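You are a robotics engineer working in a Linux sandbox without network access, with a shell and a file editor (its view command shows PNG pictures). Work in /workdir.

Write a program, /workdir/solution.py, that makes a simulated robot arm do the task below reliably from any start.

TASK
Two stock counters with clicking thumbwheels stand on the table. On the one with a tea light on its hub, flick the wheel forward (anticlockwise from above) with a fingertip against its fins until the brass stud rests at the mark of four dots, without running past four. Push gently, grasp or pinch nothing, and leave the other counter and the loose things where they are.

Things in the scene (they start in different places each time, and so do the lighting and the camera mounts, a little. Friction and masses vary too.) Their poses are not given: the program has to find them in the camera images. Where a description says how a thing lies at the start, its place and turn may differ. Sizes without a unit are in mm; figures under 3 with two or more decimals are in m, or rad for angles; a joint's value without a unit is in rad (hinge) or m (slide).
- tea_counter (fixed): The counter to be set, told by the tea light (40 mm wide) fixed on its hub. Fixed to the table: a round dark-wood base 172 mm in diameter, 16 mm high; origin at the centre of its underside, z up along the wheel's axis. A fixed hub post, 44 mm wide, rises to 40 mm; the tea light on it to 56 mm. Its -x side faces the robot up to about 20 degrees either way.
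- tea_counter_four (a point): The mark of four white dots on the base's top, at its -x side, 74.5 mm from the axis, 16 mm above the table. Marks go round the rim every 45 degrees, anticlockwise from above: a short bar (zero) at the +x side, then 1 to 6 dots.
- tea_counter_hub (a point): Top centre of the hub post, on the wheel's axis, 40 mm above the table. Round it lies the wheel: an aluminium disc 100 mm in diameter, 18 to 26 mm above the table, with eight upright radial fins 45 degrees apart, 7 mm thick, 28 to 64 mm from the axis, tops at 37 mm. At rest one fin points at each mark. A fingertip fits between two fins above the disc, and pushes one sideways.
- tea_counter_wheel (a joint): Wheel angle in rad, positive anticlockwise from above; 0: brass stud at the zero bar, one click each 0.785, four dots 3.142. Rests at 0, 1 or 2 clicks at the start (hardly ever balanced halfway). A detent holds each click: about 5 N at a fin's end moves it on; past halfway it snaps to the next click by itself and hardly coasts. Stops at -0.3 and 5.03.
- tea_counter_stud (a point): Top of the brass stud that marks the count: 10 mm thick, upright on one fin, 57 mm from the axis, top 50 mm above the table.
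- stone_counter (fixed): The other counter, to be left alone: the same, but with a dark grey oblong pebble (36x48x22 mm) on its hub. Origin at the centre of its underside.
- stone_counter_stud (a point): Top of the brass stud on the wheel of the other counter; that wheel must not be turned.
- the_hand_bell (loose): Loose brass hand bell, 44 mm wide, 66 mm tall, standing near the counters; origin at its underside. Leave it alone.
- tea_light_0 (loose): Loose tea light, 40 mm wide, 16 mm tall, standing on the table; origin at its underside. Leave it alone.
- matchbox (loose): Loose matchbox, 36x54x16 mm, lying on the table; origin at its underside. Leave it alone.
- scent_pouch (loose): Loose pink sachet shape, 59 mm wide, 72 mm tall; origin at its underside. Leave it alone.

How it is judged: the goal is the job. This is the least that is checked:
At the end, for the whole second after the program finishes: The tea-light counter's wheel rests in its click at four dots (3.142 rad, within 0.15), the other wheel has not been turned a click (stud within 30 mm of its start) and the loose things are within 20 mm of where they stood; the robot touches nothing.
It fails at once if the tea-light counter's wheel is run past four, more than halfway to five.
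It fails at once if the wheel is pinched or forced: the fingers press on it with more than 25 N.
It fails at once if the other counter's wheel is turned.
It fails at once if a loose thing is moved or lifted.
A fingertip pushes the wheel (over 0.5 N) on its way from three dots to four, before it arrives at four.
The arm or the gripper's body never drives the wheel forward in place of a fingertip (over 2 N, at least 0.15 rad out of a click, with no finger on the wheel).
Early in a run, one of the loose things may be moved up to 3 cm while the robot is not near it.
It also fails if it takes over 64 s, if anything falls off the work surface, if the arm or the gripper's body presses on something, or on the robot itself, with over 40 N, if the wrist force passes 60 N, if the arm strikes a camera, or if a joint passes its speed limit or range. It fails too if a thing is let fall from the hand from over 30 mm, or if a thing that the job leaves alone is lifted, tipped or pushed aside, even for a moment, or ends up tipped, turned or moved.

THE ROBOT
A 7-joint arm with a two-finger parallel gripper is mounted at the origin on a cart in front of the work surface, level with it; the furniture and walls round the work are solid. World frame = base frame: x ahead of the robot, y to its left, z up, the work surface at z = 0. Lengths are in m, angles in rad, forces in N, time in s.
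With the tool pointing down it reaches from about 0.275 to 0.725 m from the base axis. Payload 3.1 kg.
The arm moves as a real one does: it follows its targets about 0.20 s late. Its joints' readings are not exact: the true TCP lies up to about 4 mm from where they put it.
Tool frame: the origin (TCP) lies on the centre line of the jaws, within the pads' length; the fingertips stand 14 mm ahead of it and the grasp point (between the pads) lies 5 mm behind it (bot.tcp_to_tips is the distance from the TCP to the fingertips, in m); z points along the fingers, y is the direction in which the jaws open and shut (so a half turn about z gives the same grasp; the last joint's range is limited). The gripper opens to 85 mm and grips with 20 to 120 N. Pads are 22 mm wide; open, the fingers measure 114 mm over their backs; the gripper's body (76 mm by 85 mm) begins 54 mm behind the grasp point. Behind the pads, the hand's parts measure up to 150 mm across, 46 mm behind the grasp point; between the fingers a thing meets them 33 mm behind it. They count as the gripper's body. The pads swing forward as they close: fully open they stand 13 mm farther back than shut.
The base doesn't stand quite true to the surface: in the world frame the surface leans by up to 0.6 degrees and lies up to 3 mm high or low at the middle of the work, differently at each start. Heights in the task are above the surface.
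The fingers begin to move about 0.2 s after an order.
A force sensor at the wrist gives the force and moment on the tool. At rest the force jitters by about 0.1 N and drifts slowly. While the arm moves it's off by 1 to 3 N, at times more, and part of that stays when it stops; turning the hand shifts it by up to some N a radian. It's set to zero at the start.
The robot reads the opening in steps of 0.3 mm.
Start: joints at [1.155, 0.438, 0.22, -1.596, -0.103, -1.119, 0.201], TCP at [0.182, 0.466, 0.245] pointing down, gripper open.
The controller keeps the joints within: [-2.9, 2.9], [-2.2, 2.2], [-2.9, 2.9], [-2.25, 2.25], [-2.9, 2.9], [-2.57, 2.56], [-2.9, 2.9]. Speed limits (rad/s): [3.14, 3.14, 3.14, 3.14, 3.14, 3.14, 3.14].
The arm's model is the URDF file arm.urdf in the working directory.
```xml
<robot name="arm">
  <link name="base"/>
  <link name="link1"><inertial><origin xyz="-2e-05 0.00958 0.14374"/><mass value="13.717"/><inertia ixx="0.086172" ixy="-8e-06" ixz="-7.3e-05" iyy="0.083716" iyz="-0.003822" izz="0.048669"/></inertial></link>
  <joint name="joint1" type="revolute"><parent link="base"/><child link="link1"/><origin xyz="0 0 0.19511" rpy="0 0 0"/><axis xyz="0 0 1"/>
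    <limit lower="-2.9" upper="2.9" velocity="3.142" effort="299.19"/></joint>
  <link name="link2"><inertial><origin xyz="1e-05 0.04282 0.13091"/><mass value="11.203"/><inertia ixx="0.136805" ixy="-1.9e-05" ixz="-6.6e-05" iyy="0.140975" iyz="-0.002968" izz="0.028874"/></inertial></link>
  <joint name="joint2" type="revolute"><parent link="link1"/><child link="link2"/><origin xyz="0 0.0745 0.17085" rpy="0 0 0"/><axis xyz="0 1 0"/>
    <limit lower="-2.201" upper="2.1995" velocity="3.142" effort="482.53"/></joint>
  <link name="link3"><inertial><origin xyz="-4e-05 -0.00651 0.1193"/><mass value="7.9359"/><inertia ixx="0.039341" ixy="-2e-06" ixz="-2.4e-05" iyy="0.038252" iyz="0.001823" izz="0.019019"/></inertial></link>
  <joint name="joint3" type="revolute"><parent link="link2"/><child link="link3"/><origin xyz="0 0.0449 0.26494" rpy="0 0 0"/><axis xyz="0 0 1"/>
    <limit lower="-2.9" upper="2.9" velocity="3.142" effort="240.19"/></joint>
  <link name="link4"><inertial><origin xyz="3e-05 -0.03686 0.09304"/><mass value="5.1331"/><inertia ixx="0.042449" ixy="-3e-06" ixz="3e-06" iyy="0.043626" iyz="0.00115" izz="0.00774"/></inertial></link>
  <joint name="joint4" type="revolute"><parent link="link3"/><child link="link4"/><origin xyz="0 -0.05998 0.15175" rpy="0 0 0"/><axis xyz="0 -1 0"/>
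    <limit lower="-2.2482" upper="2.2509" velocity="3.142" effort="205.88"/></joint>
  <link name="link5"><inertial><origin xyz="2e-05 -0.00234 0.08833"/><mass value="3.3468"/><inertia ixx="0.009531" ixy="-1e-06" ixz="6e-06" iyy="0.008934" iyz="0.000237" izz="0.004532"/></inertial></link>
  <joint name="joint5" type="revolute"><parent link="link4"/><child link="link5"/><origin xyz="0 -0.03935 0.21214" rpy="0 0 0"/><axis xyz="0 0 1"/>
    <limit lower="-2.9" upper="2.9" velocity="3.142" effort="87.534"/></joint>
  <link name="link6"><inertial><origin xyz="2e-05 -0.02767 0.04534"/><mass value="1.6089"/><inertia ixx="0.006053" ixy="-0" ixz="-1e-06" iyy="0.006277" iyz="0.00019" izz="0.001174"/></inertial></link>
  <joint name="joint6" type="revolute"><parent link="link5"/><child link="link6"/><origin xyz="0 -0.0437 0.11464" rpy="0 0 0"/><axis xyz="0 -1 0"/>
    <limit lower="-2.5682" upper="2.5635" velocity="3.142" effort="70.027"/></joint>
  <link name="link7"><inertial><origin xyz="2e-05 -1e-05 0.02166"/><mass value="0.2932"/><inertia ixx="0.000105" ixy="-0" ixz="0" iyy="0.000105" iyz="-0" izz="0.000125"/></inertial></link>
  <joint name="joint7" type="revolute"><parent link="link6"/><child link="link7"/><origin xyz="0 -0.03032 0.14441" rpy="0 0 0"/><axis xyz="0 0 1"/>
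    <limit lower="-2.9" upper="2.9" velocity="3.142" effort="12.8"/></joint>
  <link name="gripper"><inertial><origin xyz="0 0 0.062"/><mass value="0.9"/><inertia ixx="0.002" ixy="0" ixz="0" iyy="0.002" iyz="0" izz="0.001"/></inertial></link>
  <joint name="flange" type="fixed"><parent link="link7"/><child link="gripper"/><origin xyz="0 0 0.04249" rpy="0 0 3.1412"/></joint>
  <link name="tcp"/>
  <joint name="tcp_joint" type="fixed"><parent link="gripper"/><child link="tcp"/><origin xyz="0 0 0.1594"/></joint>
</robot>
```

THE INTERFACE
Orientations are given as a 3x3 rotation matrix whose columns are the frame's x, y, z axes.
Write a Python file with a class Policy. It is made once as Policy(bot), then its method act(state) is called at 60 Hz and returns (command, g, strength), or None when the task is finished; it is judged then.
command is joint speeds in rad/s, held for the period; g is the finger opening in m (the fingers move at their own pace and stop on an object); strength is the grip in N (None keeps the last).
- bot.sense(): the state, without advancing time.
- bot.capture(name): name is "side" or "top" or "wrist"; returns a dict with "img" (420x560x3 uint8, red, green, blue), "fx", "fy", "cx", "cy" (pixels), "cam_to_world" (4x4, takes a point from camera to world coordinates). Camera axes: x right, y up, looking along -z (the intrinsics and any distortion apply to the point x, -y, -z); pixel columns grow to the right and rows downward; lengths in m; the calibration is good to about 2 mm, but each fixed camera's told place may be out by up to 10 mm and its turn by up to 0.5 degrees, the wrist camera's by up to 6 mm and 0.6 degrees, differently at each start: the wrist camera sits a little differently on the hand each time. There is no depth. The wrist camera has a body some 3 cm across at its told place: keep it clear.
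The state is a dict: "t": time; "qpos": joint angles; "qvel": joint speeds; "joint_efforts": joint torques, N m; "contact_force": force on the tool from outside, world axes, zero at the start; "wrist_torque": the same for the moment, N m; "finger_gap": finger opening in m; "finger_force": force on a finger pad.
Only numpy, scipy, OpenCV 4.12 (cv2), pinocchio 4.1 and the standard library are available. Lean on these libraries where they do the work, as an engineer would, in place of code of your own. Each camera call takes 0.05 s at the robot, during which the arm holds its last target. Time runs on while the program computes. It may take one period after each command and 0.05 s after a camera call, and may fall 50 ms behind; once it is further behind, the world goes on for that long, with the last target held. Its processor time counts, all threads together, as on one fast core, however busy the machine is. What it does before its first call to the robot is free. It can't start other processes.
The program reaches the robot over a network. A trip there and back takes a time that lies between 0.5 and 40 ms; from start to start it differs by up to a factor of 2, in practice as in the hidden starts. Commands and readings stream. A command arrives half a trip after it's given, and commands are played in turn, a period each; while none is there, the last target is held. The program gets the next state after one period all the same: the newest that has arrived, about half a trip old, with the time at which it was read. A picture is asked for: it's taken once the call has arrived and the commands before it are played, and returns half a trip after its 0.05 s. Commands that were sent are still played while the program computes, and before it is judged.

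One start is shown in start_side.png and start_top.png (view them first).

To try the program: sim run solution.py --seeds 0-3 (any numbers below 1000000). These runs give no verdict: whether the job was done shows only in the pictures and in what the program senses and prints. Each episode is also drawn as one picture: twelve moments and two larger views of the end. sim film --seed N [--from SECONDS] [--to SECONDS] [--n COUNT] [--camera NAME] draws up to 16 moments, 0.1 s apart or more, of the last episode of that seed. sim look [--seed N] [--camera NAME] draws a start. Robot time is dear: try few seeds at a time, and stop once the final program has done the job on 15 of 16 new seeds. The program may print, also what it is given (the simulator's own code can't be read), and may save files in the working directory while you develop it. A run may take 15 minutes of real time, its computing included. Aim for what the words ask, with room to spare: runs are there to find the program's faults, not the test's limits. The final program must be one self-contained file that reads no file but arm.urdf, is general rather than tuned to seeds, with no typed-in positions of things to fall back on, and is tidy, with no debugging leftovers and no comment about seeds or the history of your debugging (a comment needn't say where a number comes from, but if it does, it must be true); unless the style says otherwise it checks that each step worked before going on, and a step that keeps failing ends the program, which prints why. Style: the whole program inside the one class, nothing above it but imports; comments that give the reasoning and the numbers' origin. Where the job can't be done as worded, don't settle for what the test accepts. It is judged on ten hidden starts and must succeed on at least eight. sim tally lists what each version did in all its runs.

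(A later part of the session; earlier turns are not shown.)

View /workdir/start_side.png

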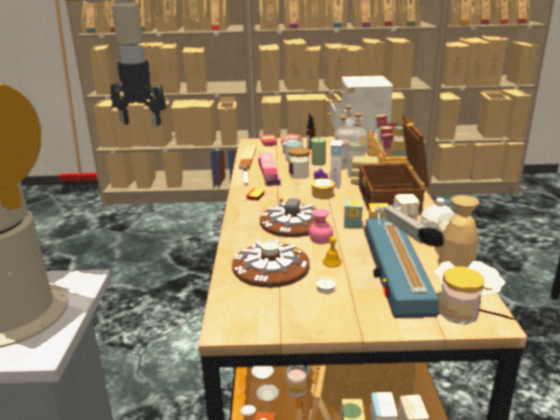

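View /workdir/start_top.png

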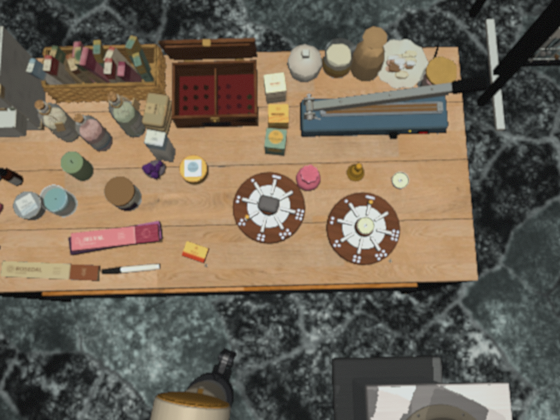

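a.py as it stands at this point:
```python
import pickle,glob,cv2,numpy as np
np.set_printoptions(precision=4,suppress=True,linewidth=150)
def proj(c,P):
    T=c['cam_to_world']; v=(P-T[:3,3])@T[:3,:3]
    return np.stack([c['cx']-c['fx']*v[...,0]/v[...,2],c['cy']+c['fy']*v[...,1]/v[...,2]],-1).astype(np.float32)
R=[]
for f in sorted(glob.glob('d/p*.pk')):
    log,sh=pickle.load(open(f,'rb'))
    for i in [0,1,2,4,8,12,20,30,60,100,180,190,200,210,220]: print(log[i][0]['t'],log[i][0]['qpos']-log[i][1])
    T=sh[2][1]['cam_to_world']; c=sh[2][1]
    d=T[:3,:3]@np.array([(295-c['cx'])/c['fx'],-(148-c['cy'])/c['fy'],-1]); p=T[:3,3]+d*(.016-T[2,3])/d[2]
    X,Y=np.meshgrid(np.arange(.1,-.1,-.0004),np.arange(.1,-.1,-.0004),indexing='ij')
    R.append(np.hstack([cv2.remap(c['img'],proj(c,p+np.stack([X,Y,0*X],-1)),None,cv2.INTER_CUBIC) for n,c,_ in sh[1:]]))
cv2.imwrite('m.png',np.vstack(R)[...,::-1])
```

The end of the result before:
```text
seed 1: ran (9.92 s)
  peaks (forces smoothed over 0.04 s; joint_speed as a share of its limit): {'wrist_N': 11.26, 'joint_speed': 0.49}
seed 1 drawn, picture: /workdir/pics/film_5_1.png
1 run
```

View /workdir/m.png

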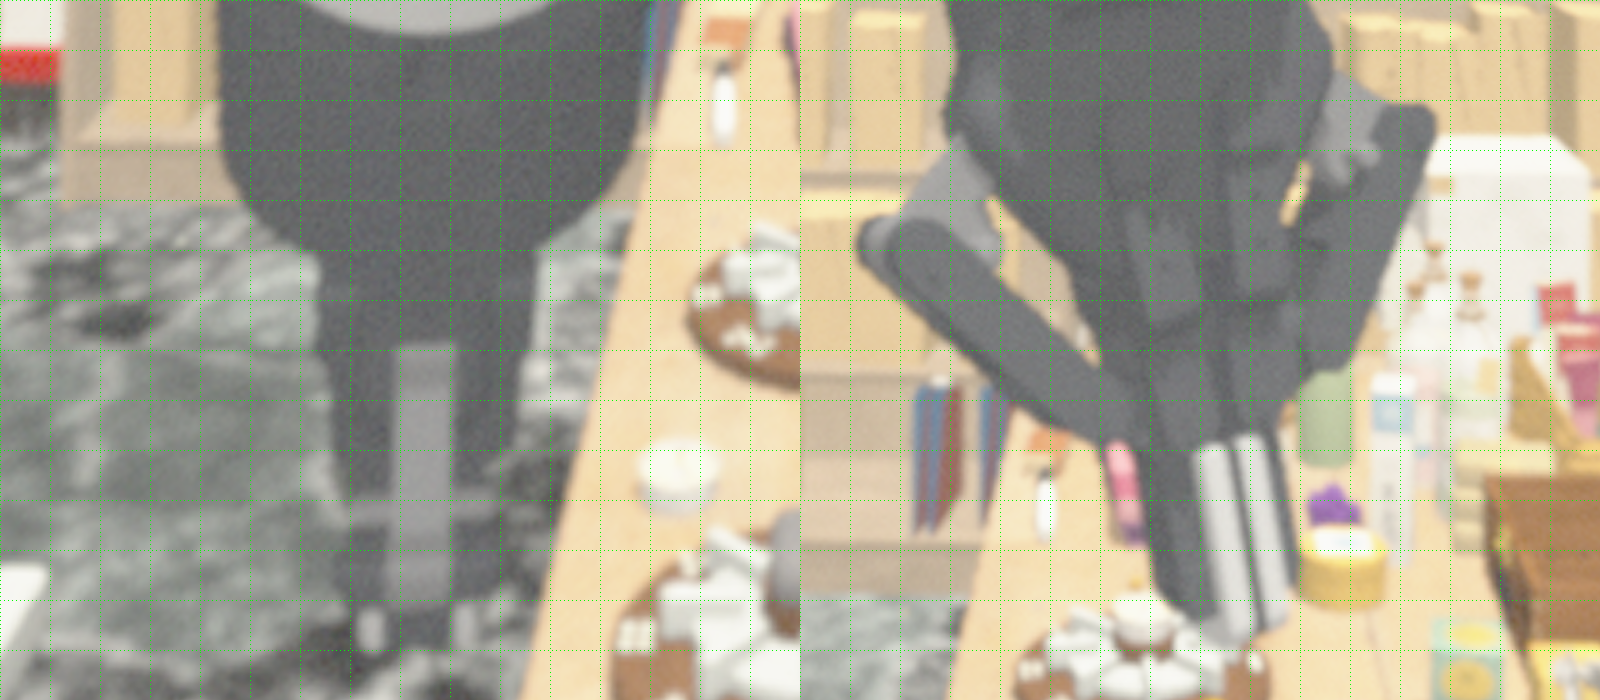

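```bash
cd /workdir; cat > solution.py <<'E'
import cv2
import numpy as np
import pinocchio as pin
from scipy.optimize import least_squares
from scipy.spatial import cKDTree
from scipy.spatial.transform import Rotation


class Policy:
    """Sets the tea-light counter to four dots, one click per flick.

    1. The top camera finds both counters and tells which one carries the tea light.
    2. Three wrist pictures of the rim's dots give its pose and the camera's mount error.
    3. A light touch on a fin's top gives the height.
    4. Until the stud is seen at four: put the shut fingertips in a gap between two fins,
       carry them 45 degrees round the axis, lift them out and look again.

    The steps are generators that yield one joint-speed command per period. A step that
    cannot succeed raises RuntimeError; the hand then rises and the reason is printed.
    """

    DT = 1 / 60
    TIME_LIMIT = 64.0
    JOINT_LIMITS = np.array([2.9, 2.2, 2.9, 2.25, 2.9, 2.56, 2.9])
    MAX_JOINT_SPEED = 2.0       # two thirds of the arm's limit
    SETTLE = 0.45               # a little over twice the arm's 0.2 s lag
    FINGER_GAP = 0.001          # as good as shut, without the pads pressing on each other
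    GRIP = 20.0                 # the gripper's least

    # The counter, from the task's description; heights are above the table.
    CLICK = np.pi / 4
    GOAL = 4
    IN_CLICK = 0.15
    BASE_R, BASE_TOP = 0.086, 0.016
    DISC_R, DISC_TOP = 0.050, 0.026
    FIN_TOP = 0.037
    STUD_R, STUD_TOP = 0.057, 0.050
    LIGHT_TOP = 0.056
    # Dot centres of each mark in mm, (from the axis, along the rim), measured in wrist
    # pictures and scaled so that the four dots centre on the given 74.5 mm.
    MARKS = {
        1: [(74, 0)],
        2: [(74, -5), (74, 5)],
        3: [(70.5, -5), (70.5, 5), (78.5, 0)],
        4: [(70.5, -5), (70.5, 5), (78.5, -5), (78.5, 5)],
        5: [(70.5, -9), (70.5, 9), (75, 0), (79.5, -9), (79.5, 9)],
        6: [(70.5, -9), (70.5, 0), (70.5, 9), (79.5, -9), (79.5, 0), (79.5, 9)],
    }

    # Fingertip heights above the table.
    VIEW_HEIGHT = 0.120         # the whole counter is in view; loose things are 72 mm at most
    HOVER_HEIGHT = 0.065        # over the stud and the tea light
    PUSH_HEIGHT = 0.0295        # 3.5 mm over the disc, 7.5 mm down the fin's side
    # The wrist camera looks at the patch centred about this far ahead of the fingertips.
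    VIEW_OFFSET = 0.050
    # At 59 mm from the axis the 22 mm pads have about 7 mm of room on either side, and
    # their leading corner meets the fin some 10 mm short of its end.
    PUSH_R = 0.059

    # Limits on the change of wrist force. Creeping keeps the sensor's error small, so the
    # touch can be light; a flick needs about 6 N, and 25 N would be forcing the wheel.
    TOUCH_FORCE = 2.0
    BUMP_FORCE = 6.0
    PUSH_FORCE = 16.0

    def __init__(self, bot):
        self.bot = bot
        self.model = pin.buildModelFromUrdf("arm.urdf")
        self.data = self.model.createData()
        self.tcp = self.model.getFrameId("tcp")
        self.dots = np.array([
            Rotation.from_euler("z", mark * self.CLICK).apply([r / 1000, t / 1000, 0])
            for mark, dots in self.MARKS.items() for r, t in dots])
        self.centre = None          # the wheel's axis at table level
        self.heading = None         # direction of the zero bar from the axis
        self.mount = np.eye(4)      # correction to the wrist camera's told pose
        self.state = bot.sense()
        self.target = np.array(self.state["qpos"])
        self.script = self.run()

    def act(self, state):
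        self.state = state
        speed = next(self.script, None)
        if speed is None:
            return None
        self.target = self.target + speed * self.DT
        return speed, self.FINGER_GAP, self.GRIP

    # ------------------------------------------------------------------ the job

    def run(self):
        try:
            yield from self.set_counter()
        except RuntimeError as reason:
            print(f"Stopped: {reason}")
            tip, yaw = self.tip_pose(self.target)
            if tip[2] < self.HOVER_HEIGHT:
                yield from self.move([*tip[:2], self.HOVER_HEIGHT + 0.015], yaw, 1.0)
            yield from self.wait(self.SETTLE)

    def set_counter(self):
        # Let the arm come to rest, so that its readings equal the controller's target.
        yield from self.wait(self.SETTLE)
        self.target = np.array(self.state["qpos"])

        self.centre = yield from self.with_retries(self.find_tea_counter)
        yield from self.survey()
        wheel = yield from self.with_retries(self.read_wheel)
        yield from self.touch_fin(wheel)

        misses = 0
        wanted = None
        while True:
            yield from self.go_to_view(self.check_yaw())
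            wheel = yield from self.with_retries(self.read_wheel)
            print(f"{self.state['t']:.1f} s: stud at {wheel / self.CLICK:.2f} clicks")
            if abs(wheel - self.GOAL * self.CLICK) < self.IN_CLICK:
                print("Done: the stud rests at four dots.")
                return
            if wheel > self.GOAL * self.CLICK:
                raise RuntimeError("the stud is past four dots")
            if wanted is not None and wheel < wanted * self.CLICK - self.IN_CLICK:
                misses += 1
                if misses == 3:
                    raise RuntimeError("three flicks failed to move the wheel on")
            if self.state["t"] > self.TIME_LIMIT - 9:
                raise RuntimeError("no time is left for another flick and a look")
            wanted = int(np.floor((wheel + self.IN_CLICK) / self.CLICK)) + 1
            yield from self.flick(wheel, wanted)

    def with_retries(self, look):
        """Runs a camera step, on up to three pictures."""
        for _ in range(2):
            try:
                return look()
            except RuntimeError:
                yield from self.wait(0.3)
        return look()

    def survey(self):
        """Finds the counter's pose from three sides.

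        The mount's error turns with the hand while the counter stays put, so views that
        are 2 rad apart separate the two.
        """
        views = []
        for turn in (2.0, 1.0, 0.0):
            yield from self.go_to_view(self.check_yaw() + turn)
            views.append((yield from self.with_retries(self.match_dots)))
        self.fit_counter(views)
        if not self.has_tea_light(views[-1][0], self.centre):
            raise RuntimeError("from close up there is no tea light on this hub")

    def touch_fin(self, wheel):
        """Takes the height from a fin's top.

        Turning the hand reveals nothing of the camera's error along the fingers (up to
        6 mm), and there are only 11 mm between the disc and the fins' tops.
        """
        angle = self.working_gap(wheel) + self.CLICK / 2
        radius, reach = 0.052, 0.011        # pads wholly over the fin; search +-11 mm
        for _ in range(2):
            yield from self.move(*self.at_wheel(angle, radius, self.HOVER_HEIGHT))
            yield from self.move(*self.at_wheel(angle, radius, self.FIN_TOP + reach))
            yield from self.wait(self.SETTLE)
            # At 5 mm/s the arm's lag carries the fingertips 1 mm further at most.
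            start, yaw = self.tip_pose(self.target)
            touched = yield from self.follow(
                lambda u: (start - [0, 0, 2 * reach * u], yaw), 2 * reach / 0.005,
                self.TOUCH_FORCE, eased=False)
            height = self.tip_pose(self.state["qpos"])[0][2]
            yield from self.rise(0.7, brisk=True)
            if touched:
                self.centre[2] = height - self.FIN_TOP
                return
        raise RuntimeError("the fingertips did not find the fin's top")

    def flick(self, wheel, wanted):
        """Carries the fingertips from the middle of a gap to where it is one click on.

        The room in the gap makes the fin lag, so the fingertips take it past halfway but
        never as far as the next click; the detent does the rest. Nothing can overshoot.
        """
        start = self.working_gap(wheel)
        sweep = wanted * self.CLICK - self.snapped(wheel)

        def place(u, height=self.PUSH_HEIGHT):
            return self.at_wheel(start + u * sweep, self.PUSH_R, height)

        yield from self.move(*place(0, self.HOVER_HEIGHT))
        yield from self.move(*place(0, self.FIN_TOP + 0.005), 0.5)
        yield from self.wait(0.25)
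        if (yield from self.move(*place(0), 0.9, self.BUMP_FORCE)):
            print("The fingertips met something on the way into the gap.")
        elif (yield from self.follow(place, 1.9, self.PUSH_FORCE)):
            print("The wheel resisted too much; easing off.")
            tip = self.tip_pose(self.state["qpos"])[0] - self.centre
            back = np.arctan2(tip[1], tip[0]) - 0.1
            yield from self.move(*self.at_wheel(back, self.PUSH_R, self.PUSH_HEIGHT), 0.3)
        yield from self.rise(0.6)

    # ------------------------------------------------------- places round the wheel

    def snapped(self, wheel):
        """A wheel seen near a click is exactly in it; one balanced halfway stays as seen."""
        click = round(wheel / self.CLICK) * self.CLICK
        return click if abs(wheel - click) < self.IN_CLICK else wheel

    def working_gap(self, wheel):
        """World direction of the middle of the gap that lies just past the four dots.

        That side faces the robot, and the stud never borders this gap.
        """
        out_of_click = (self.snapped(wheel) + self.IN_CLICK) % self.CLICK - self.IN_CLICK
        return self.heading + (self.GOAL + 0.5) * self.CLICK + out_of_click

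    def at_wheel(self, angle, radius, height):
        """Fingertip place and hand yaw, with the jaws' direction along the wheel's radius.

        The pads are wider than the fingers' backs, so their sides are what meets a fin.
        """
        offset = [radius * np.cos(angle), radius * np.sin(angle), height]
        return self.centre + offset, self.wrap(angle + np.pi / 2)

    def check_yaw(self):
        """A yaw for looking that is near the flicks' yaw and keeps the arm within reach."""
        return np.arctan2(self.centre[1], self.centre[0]) - 0.9

    def go_to_view(self, yaw):
        offset = [-self.VIEW_OFFSET * np.cos(yaw), -self.VIEW_OFFSET * np.sin(yaw),
                  self.VIEW_HEIGHT]
        yield from self.move(self.centre + offset, yaw)
        yield from self.wait(self.SETTLE)

    # ------------------------------------------------------------------- vision

    @staticmethod
    def project(shot, points, mount=np.eye(4)):
        pose = shot["cam_to_world"] @ mount
        x, y, z = np.moveaxis((points - pose[:3, 3]) @ pose[:3, :3], -1, 0)
        return np.stack([shot["cx"] - shot["fx"] * x / z, shot["cy"] + shot["fy"] * y / z], -1)

    def plan_view(self, shot, centre, height, half_width, step, mount=np.eye(4)):
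        """Resamples a picture on a level square. Returns its colours and its points."""
        ticks = np.arange(-half_width, half_width + step / 2, step)
        x, y = np.meshgrid(ticks, ticks, indexing="ij")
        points = centre + np.stack([x, y, np.full_like(x, height)], -1)
        pixels = self.project(shot, points, mount).astype(np.float32)
        return cv2.remap(shot["img"].astype(np.float32), pixels, None, cv2.INTER_LINEAR), points

    @staticmethod
    def whiteness(colours):
        """Blue over red, which shadows leave alone. As measured in pictures: dark wood
        0.35, table 0.57, wax 0.8; dots, aluminium and the pebble about 1."""
        return np.minimum(colours[..., 2] / (colours[..., 0] + 1), 1.1)

    @staticmethod
    def blobs(mask, points, step):
        """Centre, area and width (the larger side of its box) of each patch of a mask."""
        _, _, stats, middles = cv2.connectedComponentsWithStats(mask.astype(np.uint8))
        centres = points[0, 0] + np.c_[middles[1:, ::-1] * step, np.zeros(len(stats) - 1)]
        return centres, stats[1:, 4] * step ** 2, stats[1:, 2:4].max(axis=1) * step

    def find_tea_counter(self):
        """Looks over the arm's whole reach for a white disc in a dark ring, twice."""
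        shot = self.bot.capture("top")
        step, half = 0.002, 48
        colours, points = self.plan_view(shot, np.zeros(3), self.BASE_TOP, 0.85, step)
        radius = np.hypot(*np.mgrid[-half:half + 1, -half:half + 1]) * step
        pattern = np.select([radius < self.DISC_R + 0.004, radius < self.BASE_R], [1, 0.4], 0.57)
        score = cv2.matchTemplate(self.whiteness(colours), pattern.astype(np.float32),
                                  cv2.TM_CCOEFF_NORMED)
        found = []
        for _ in range(2):
            _, best, _, (col, row) = cv2.minMaxLoc(score)
            if best < 0.6:
                raise RuntimeError("the top camera does not show two counters")
            found.append(points[row + half, col + half] * [1, 1, 0])
            cv2.circle(score, (col, row), int(1.5 * self.BASE_R / step), -1, cv2.FILLED)
        lit = [centre for centre in found if self.has_tea_light(shot, centre)]
        if len(lit) != 1:
            raise RuntimeError(f"{len(lit)} counters seem to carry a tea light")
        return lit[0]

    def has_tea_light(self, shot, centre):
        """Wax is yellower than the aluminium round it; the pebble is just as neutral."""
        def ring(height, inner, outer):
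            colours, points = self.plan_view(shot, centre, height, outer, 0.001)
            radius = np.linalg.norm((points - centre)[..., :2], axis=-1)
            return np.median(self.whiteness(colours)[(radius > inner) & (radius < outer)])

        return ring(self.LIGHT_TOP, 0.005, 0.013) < 0.91 * ring(self.DISC_TOP, 0.033, 0.045)

    def match_dots(self):
        """Takes a wrist picture and names the dots in it.

        Returns the picture, the dots' places on the counter, their pixels and the heading.
        """
        shot = self.bot.capture("wrist")
        step = 0.0004
        colours, points = self.plan_view(shot, self.centre, self.BASE_TOP, 0.115, step)
        centres, areas, widths = self.blobs(self.whiteness(colours) > 0.72, points, step)
        # A dot is about 7 mm across; those that merge with a fin's end drop out.
        seen = centres[(areas > 28e-6) & (areas < 56e-6) & (widths < 0.009)]
        if len(seen) < 8:
            raise RuntimeError("the wrist camera shows too few dots")

        # Every pairing of a seen dot with a dot of the pattern votes for a centre. At the
        # true heading the votes agree, within the 3 mm that the unknown height allows.
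        most = 0
        for angle in np.radians(np.arange(-180, 180, 1.5)):
            turned = Rotation.from_euler("z", angle).apply(self.dots)
            votes = (seen[:, None] - turned).reshape(-1, 3)
            near = np.linalg.norm((votes - self.centre)[:, :2], axis=1) < 0.035
            pairs, votes = np.flatnonzero(near), votes[near]
            for group in cKDTree(votes).query_ball_point(votes, 0.003):
                if len(group) > most:
                    most, heading, matched = len(group), angle, pairs[group]
        if most < 8:
            raise RuntimeError("the dots do not match a counter's marks")
        in_picture, on_counter = np.divmod(matched, len(self.dots))
        return shot, self.dots[on_counter], self.project(shot, seen[in_picture]), heading

    def fit_counter(self, views):
        """Fits the counter's pose and the camera's mount to the dots of all the views."""
        if any(abs(self.wrap(view[3] - views[0][3])) > 0.15 for view in views):
            raise RuntimeError("the wrist pictures disagree on where the four dots are")

        def mount(x):
            return pin.SE3(pin.exp3(x[9:12]), x[6:9]).homogeneous

        def pixel_errors(x):
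            turn = Rotation.from_euler("zxy", x[3:6])
            return np.concatenate([
                (self.project(shot, x[:3] + turn.apply(dots), mount(x)) - pixels).ravel()
                for shot, dots, pixels, _ in views])

        def residuals(x):
            # Dots are good to half a pixel. The table's lean (0.6 degrees) and the mount's
            # error (6 mm, 0.6 degrees) are held to about two thirds of their bounds.
            return np.r_[pixel_errors(x) / 0.5, x[4:6] / 0.007, x[6:9] / 0.004, x[9:12] / 0.007]

        guess = np.r_[self.centre[:2], self.BASE_TOP, views[0][3], np.zeros(8)]
        x = least_squares(residuals, guess, loss="soft_l1", x_scale=0.01).x
        if np.median(np.abs(pixel_errors(x))) > 1.0:
            raise RuntimeError("no pose of the counter fits the wrist pictures")
        self.centre = x[:3] - [0, 0, self.BASE_TOP]
        self.heading = x[3]
        self.mount = mount(x)

    def read_wheel(self):
        """The wheel's angle, from where the brass stud is."""
        shot = self.bot.capture("wrist")
        step = 0.0005
        # The stud's round head, 10 mm thick, is centred about 5 mm under its top.
        colours, points = self.plan_view(shot, self.centre, self.STUD_TOP - 0.005, 0.075,
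                                         step, self.mount)
        red, green, blue = np.moveaxis(cv2.blur(colours, (3, 3)) + 1, -1, 0)
        # Brass has more green than the dark wood and less blue than the table or the wax.
        brass = (green > 0.68 * red) & (blue < 0.55 * green)
        centres, areas, _ = self.blobs(brass, points, step)
        offsets = (centres - self.centre)[:, :2]
        on_track = np.abs(np.linalg.norm(offsets, axis=1) - self.STUD_R) < 0.006
        studs = offsets[on_track & (areas > 30e-6)]
        if len(studs) != 1:
            raise RuntimeError(f"{len(studs)} brass studs are in view on the wheel")
        angle = np.arctan2(studs[0, 1], studs[0, 0]) - self.heading
        # The wheel's stops, -0.3 and 5.03, lie inside this range.
        return (angle + self.CLICK) % (2 * np.pi) - self.CLICK

    # ------------------------------------------------------------------- motion

    @staticmethod
    def wrap(angle):
        return (angle + np.pi) % (2 * np.pi) - np.pi

    def tcp_pose(self, q):
        pin.framesForwardKinematics(self.model, self.data, np.asarray(q))
        return self.data.oMf[self.tcp]

    def tip_pose(self, q):
        """The fingertips' place and the direction of the tool's x axis."""
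        pose = self.tcp_pose(q)
        tip = pose.translation + self.bot.tcp_to_tips * pose.rotation[:, 2]
        return tip, np.arctan2(pose.rotation[1, 0], pose.rotation[0, 0])

    def solve(self, tip, yaw):
        """The joints nearest the present target with the fingers straight down at tip."""
        goal = tip + [0, 0, self.bot.tcp_to_tips]
        rotation = pin.rpy.rpyToMatrix(np.pi, 0, yaw)
        q = self.target.copy()
        for _ in range(10):
            pose = self.tcp_pose(q)
            error = np.r_[goal - pose.translation, pin.log3(rotation @ pose.rotation.T)]
            if np.linalg.norm(error) < 2e-5 and np.all(np.abs(q) < self.JOINT_LIMITS - 0.03):
                return q
            jacobian = pin.computeFrameJacobian(self.model, self.data, q, self.tcp,
                                                pin.LOCAL_WORLD_ALIGNED)
            q += np.linalg.lstsq(jacobian, error, rcond=None)[0]
        raise RuntimeError(f"the arm cannot reach {np.round(tip, 3)}")

    def wait(self, seconds):
        for _ in range(round(seconds / self.DT)):
            yield np.zeros(7)

    def follow(self, path, seconds, force_limit=np.inf, eased=True):
        """Follows path(u) -> (tip, yaw) for u from 0 to 1.

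        Stops and returns True if the wrist force changes by more than force_limit.
        """
        force_before = np.array(self.state["contact_force"])
        for u in np.linspace(0, 1, round(seconds / self.DT) + 1)[1:]:
            if np.linalg.norm(self.state["contact_force"] - force_before) > force_limit:
                return True
            progress = u * u * (3 - 2 * u) if eased else u
            speed = (self.solve(*path(progress)) - self.target) / self.DT
            yield speed / max(1, np.abs(speed).max() / self.MAX_JOINT_SPEED)
        return False

    def move(self, tip, yaw, seconds=None, force_limit=np.inf, eased=True):
        """A straight line; by default at a mean 0.17 m/s and 1 rad/s at most."""
        tip_before, yaw_before = self.tip_pose(self.target)
        shift, turn = tip - tip_before, self.wrap(yaw - yaw_before)
        seconds = seconds or max(0.6, np.linalg.norm(shift) / 0.17, abs(turn))
        return (yield from self.follow(
            lambda u: (tip_before + u * shift, yaw_before + u * turn), seconds, force_limit, eased))

    def rise(self, seconds, brisk=False):
        """Straight up, clear of the wheel; brisk takes a load off without easing in."""
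        tip, yaw = self.tip_pose(self.target)
        yield from self.move([*tip[:2], self.centre[2] + self.HOVER_HEIGHT], yaw, seconds,
                             eased=not brisk)
E
cat > off.py <<'E'
import pickle,glob,numpy as np,time,cv2,pinocchio as pin
from solution import Policy
np.set_printoptions(precision=4,suppress=True,linewidth=150)
class B:
    tcp_to_tips=.014
    def sense(s): return {'qpos':np.zeros(7)}
    def capture(s,n): return s.c
for f in sorted(glob.glob('d/p*.pk')):
    log,sh=pickle.load(open(f,'rb')); b=B(); p=Policy(b)
    b.c=sh[0][1]; t=time.time(); p.centre=p.find_tea_counter(); print(p.centre,time.time()-t)
    V=[]
    for n,c,st in sh[1:]:
        b.c=c; t=time.time(); V.append(p.match_dots()); print(len(V[-1][1]),V[-1][3],time.time()-t,(np.linalg.inv(p.tcp_pose(st['qpos']).homogeneous)@c['cam_to_world'])[:3,3])
    c0=p.centre.copy()
    for vs in (V[:3],V,V[:2],V[1:3]):
        p.centre=c0;t=time.time(); p.fit_counter(vs); print(p.centre,p.heading,p.mount[:3,3],pin.log3(p.mount[:3,:3]),time.time()-t)
    p.fit_counter(V[:3])
    for n,c,st in sh[1:]:
        b.c=c; print(p.read_wheel()/p.CLICK,p.has_tea_light(c,p.centre))
    F=np.array([l[0]['contact_force'] for l in log]); print(F[::30].T)
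E
python off.py
```

```text
[0.57  0.106 0.   ] 0.37321996688842773
12 -0.20943951023931956 0.1283257007598877 [ 0.0781 -0.012  -0.1293]
13 -0.20943951023931956 0.16610217094421387 [ 0.0781 -0.012  -0.1293]
15 -0.20943951023931956 0.11137676239013672 [ 0.0781 -0.012  -0.1293]
13 -0.1832595714594046 0.11623167991638184 [ 0.0781 -0.012  -0.1293]
[ 0.5585  0.1044 -0.0032] -0.1933084862555095 [-0.0033  0.0026  0.0007] [-0.0018  0.0026  0.0006] 0.15641570091247559
[ 0.5585  0.1044 -0.0031] -0.19356021640598053 [-0.0033  0.002   0.0006] [0.0007 0.0027 0.0007] 0.18434786796569824
[ 0.5586  0.1045 -0.0032] -0.19313188126470382 [-0.0041  0.0023  0.0006] [-0.0003 -0.0001 -0.0001] 0.1260356903076172
[ 0.5584  0.1044 -0.0032] -0.19305560707005312 [-0.0034  0.0029  0.0007] [-0.0031  0.0024  0.0006] 0.10234785079956055
0.9979770666185206 True
0.9911643943219147 True
0.9873416834413031 True
0.9919955722126114 True
[[ 0.     -0.1481 -0.1059  0.6475 -0.375  -0.1735 -0.0394  0.0518 -0.8049 -0.3934 -0.0152  0.1528  0.0212  0.9023  0.0249  0.0407  0.0649  0.2264
   0.5793 -0.1203  0.1155]
 [ 0.      0.4114  0.1085 -0.4198  0.255  -0.8851 -0.3473 -0.4741  0.1212 -0.4439 -0.7383 -0.4225 -0.2905  0.1535 -0.266  -0.2857 -0.0586  0.0381
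  -0.2844 -0.6533 -0.4013]
 [ 0.      0.2515  0.2818 -1.0662 -0.4679  0.0639 -0.0839  0.1468  0.3544  1.0108 -0.7465 -0.0446 -0.006  -0.4657  0.5155 -0.3174  0.2025  0.5119
   0.0674 -0.1591 -0.2916]]
[0.52  0.054 0.   ] 0.14411473274230957
12 -0.49741883681838395 0.1385209560394287 [ 0.0781 -0.012  -0.1293]
12 -0.49741883681838395 0.13632559776306152 [ 0.0781 -0.012  -0.1293]
16 -0.49741883681838395 0.13937878608703613 [ 0.0781 -0.012  -0.1293]
12 -0.49741883681838395 0.12162303924560547 [ 0.0781 -0.012  -0.1293]
[0.5142 0.057  0.0028] -0.49964293638112683 [-0.0038  0.0015  0.0004] [-0.0015 -0.0033 -0.0011] 0.13924312591552734
[0.5141 0.057  0.0028] -0.4991620572065272 [-0.0054  0.0006  0.0002] [ 0.0018 -0.009  -0.0021] 0.17223858833312988
[0.5143 0.057  0.0026] -0.499434787085592 [-0.004   0.0013  0.0004] [-0.0002 -0.0037 -0.0011] 0.1106574535369873
[0.5141 0.057  0.0029] -0.4993732454534649 [-0.0033  0.0019  0.0005] [-0.0036 -0.001  -0.0004] 0.0993032455444336
2.0042847778525634 True
1.9929736683320116 True
1.9878896549471412 True
1.9827781833304787 True
[[ 0.     -0.2629 -0.1894 -0.6056  1.0953  0.6662  0.9046  0.4399  0.7232  0.7156 -0.1108  0.4175  0.5401  1.5366 -0.1847 -0.26    0.2539  0.8737
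   0.439   0.2969  0.4783]
 [ 0.      0.5984  1.0726  0.6299 -0.4269 -1.0167 -0.9861 -0.9123 -1.0564 -0.9979 -0.4348 -0.1152 -0.3032 -0.3393  0.5014 -0.0057  0.0433  0.3349
   0.0957 -0.1845 -0.1316]
 [ 0.     -0.1161  0.1423  0.4187  0.3156  0.5661  0.251   0.1171  0.0808 -0.0983 -0.3419  0.3352  0.0358  0.523   0.6319  0.1839  0.0373  0.2935
  -0.3545 -0.045   0.3499]]
```

```bash
cd /workdir; cat > tail.txt <<'E'

import pickle
Base=Policy
class Policy(Base):
    def __init__(s,bot):
        s.log=[]; s.pics=[]; super().__init__(bot)
    def touch_fin(s,w):
        z=s.centre[2]; yield from super().touch_fin(w); print('centre',s.centre.round(4),'dz mm',round(1000*(s.centre[2]-z),1),'head',round(s.heading,3),'mount',s.mount[:3,3].round(4))
    def act(s,st):
        r=super().act(st)
        s.log.append((st['t'],*s.tip_pose(st['qpos'])[0],*st['contact_force'],*s.tip_pose(s.target)[0],*st['qpos']))
        if r is None: pickle.dump((np.array(s.log),s.centre,s.heading),open(f'd/r_{s.centre[0]:.4f}_{s.centre[1]:.4f}.pk','wb'))
        return r
E
cat > plot.py <<'E'
import pickle,glob,sys,cv2,numpy as np,os
fs=sorted(glob.glob('d/r_*.pk'),key=os.path.getmtime)[-int(sys.argv[1]):]; R=[]
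for f in fs:
    L,c,h=pickle.load(open(f,'rb')); t=L[:,0]; d=L[:,1:4]-c; a=np.arctan2(d[:,1],d[:,0]); F=L[:,4:7]
    ft=-F[:,0]*np.sin(a)+F[:,1]*np.cos(a); fr=F[:,0]*np.cos(a)+F[:,1]*np.sin(a); ang=np.degrees((a-h)%(2*np.pi))
    im=np.full((400,1900,3),255,np.uint8); X=(t-9)*1900/(t[-1]-9)
    for v in range(-15,16,5): cv2.line(im,(0,200-v*12),(1900,200-v*12),(220,)*3); cv2.putText(im,str(v),(0,200-v*12),0,.4,0)
    for v in range(10,int(t[-1])+1): cv2.putText(im,str(v),(int((v-9)*1900/(t[-1]-9)),395),0,.4,0)
    for y,col in ((ft,(0,0,255)),(fr,(0,160,0)),(F[:,2],(255,0,0)),((d[:,2]-.037)*300,(0,0,0)),((ang-225)/3,(200,0,200))):
        cv2.polylines(im,[np.c_[X,200-12*y].astype(np.int32)],False,col)
    cv2.putText(im,f,(40,15),0,.5,0); R.append(im); print(f,'|q|max',abs(L[:,10:]).max(0).round(2),'min|q4|',abs(L[:,13]).min().round(2))
cv2.imwrite('m.png',np.vstack(R))
E
cat solution.py tail.txt > dbg.py; sim run dbg.py --seeds 0-1; python plot.py 2
```

View /workdir/m.png

```text
seed 0: ran (28.44 s, 0.07 s of it while the program computed)
  peaks (forces smoothed over 0.04 s; joint_speed as a share of its limit): {'wrist_N': 12.65, 'joint_speed': 0.42}
  printed:
    centre [ 5.143e-01  5.710e-02 -2.000e-04] dz mm -3.0 head -0.499 mount [-0.0038  0.0013  0.0004]
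    14.8 s: stud at 2.02 clicks
    20.9 s: stud at 3.02 clicks
    27.1 s: stud at 4.01 clicks
    Done: the stud rests at four dots.
seed 1: ran (26.92 s, 0.05 s of it while the program computed)
  peaks (forces smoothed over 0.04 s; joint_speed as a share of its limit): {'wrist_N': 11.58, 'joint_speed': 0.44}
  printed:
    centre [ 0.5074  0.3964 -0.0012] dz mm -2.0 head 0.101 mount [0.0014 0.0003 0.0001]
    13.4 s: stud at 2.00 clicks
    19.5 s: stud at 3.00 clicks
    25.6 s: stud at 4.00 clicks
    Done: the stud rests at four dots.
seed 0 drawn, picture: /workdir/pics/film_7_0.png
seed 1 drawn, picture: /workdir/pics/film_7_1.png
2 run
d/r_0.5074_0.3964.pk |q|max [1.16 1.04 0.39 1.61 0.31 1.12 1.69] min|q4| 1.12
d/r_0.5143_0.0571.pk |q|max [1.16 1.   0.55 1.89 0.67 1.12 1.43] min|q4| 1.48
```

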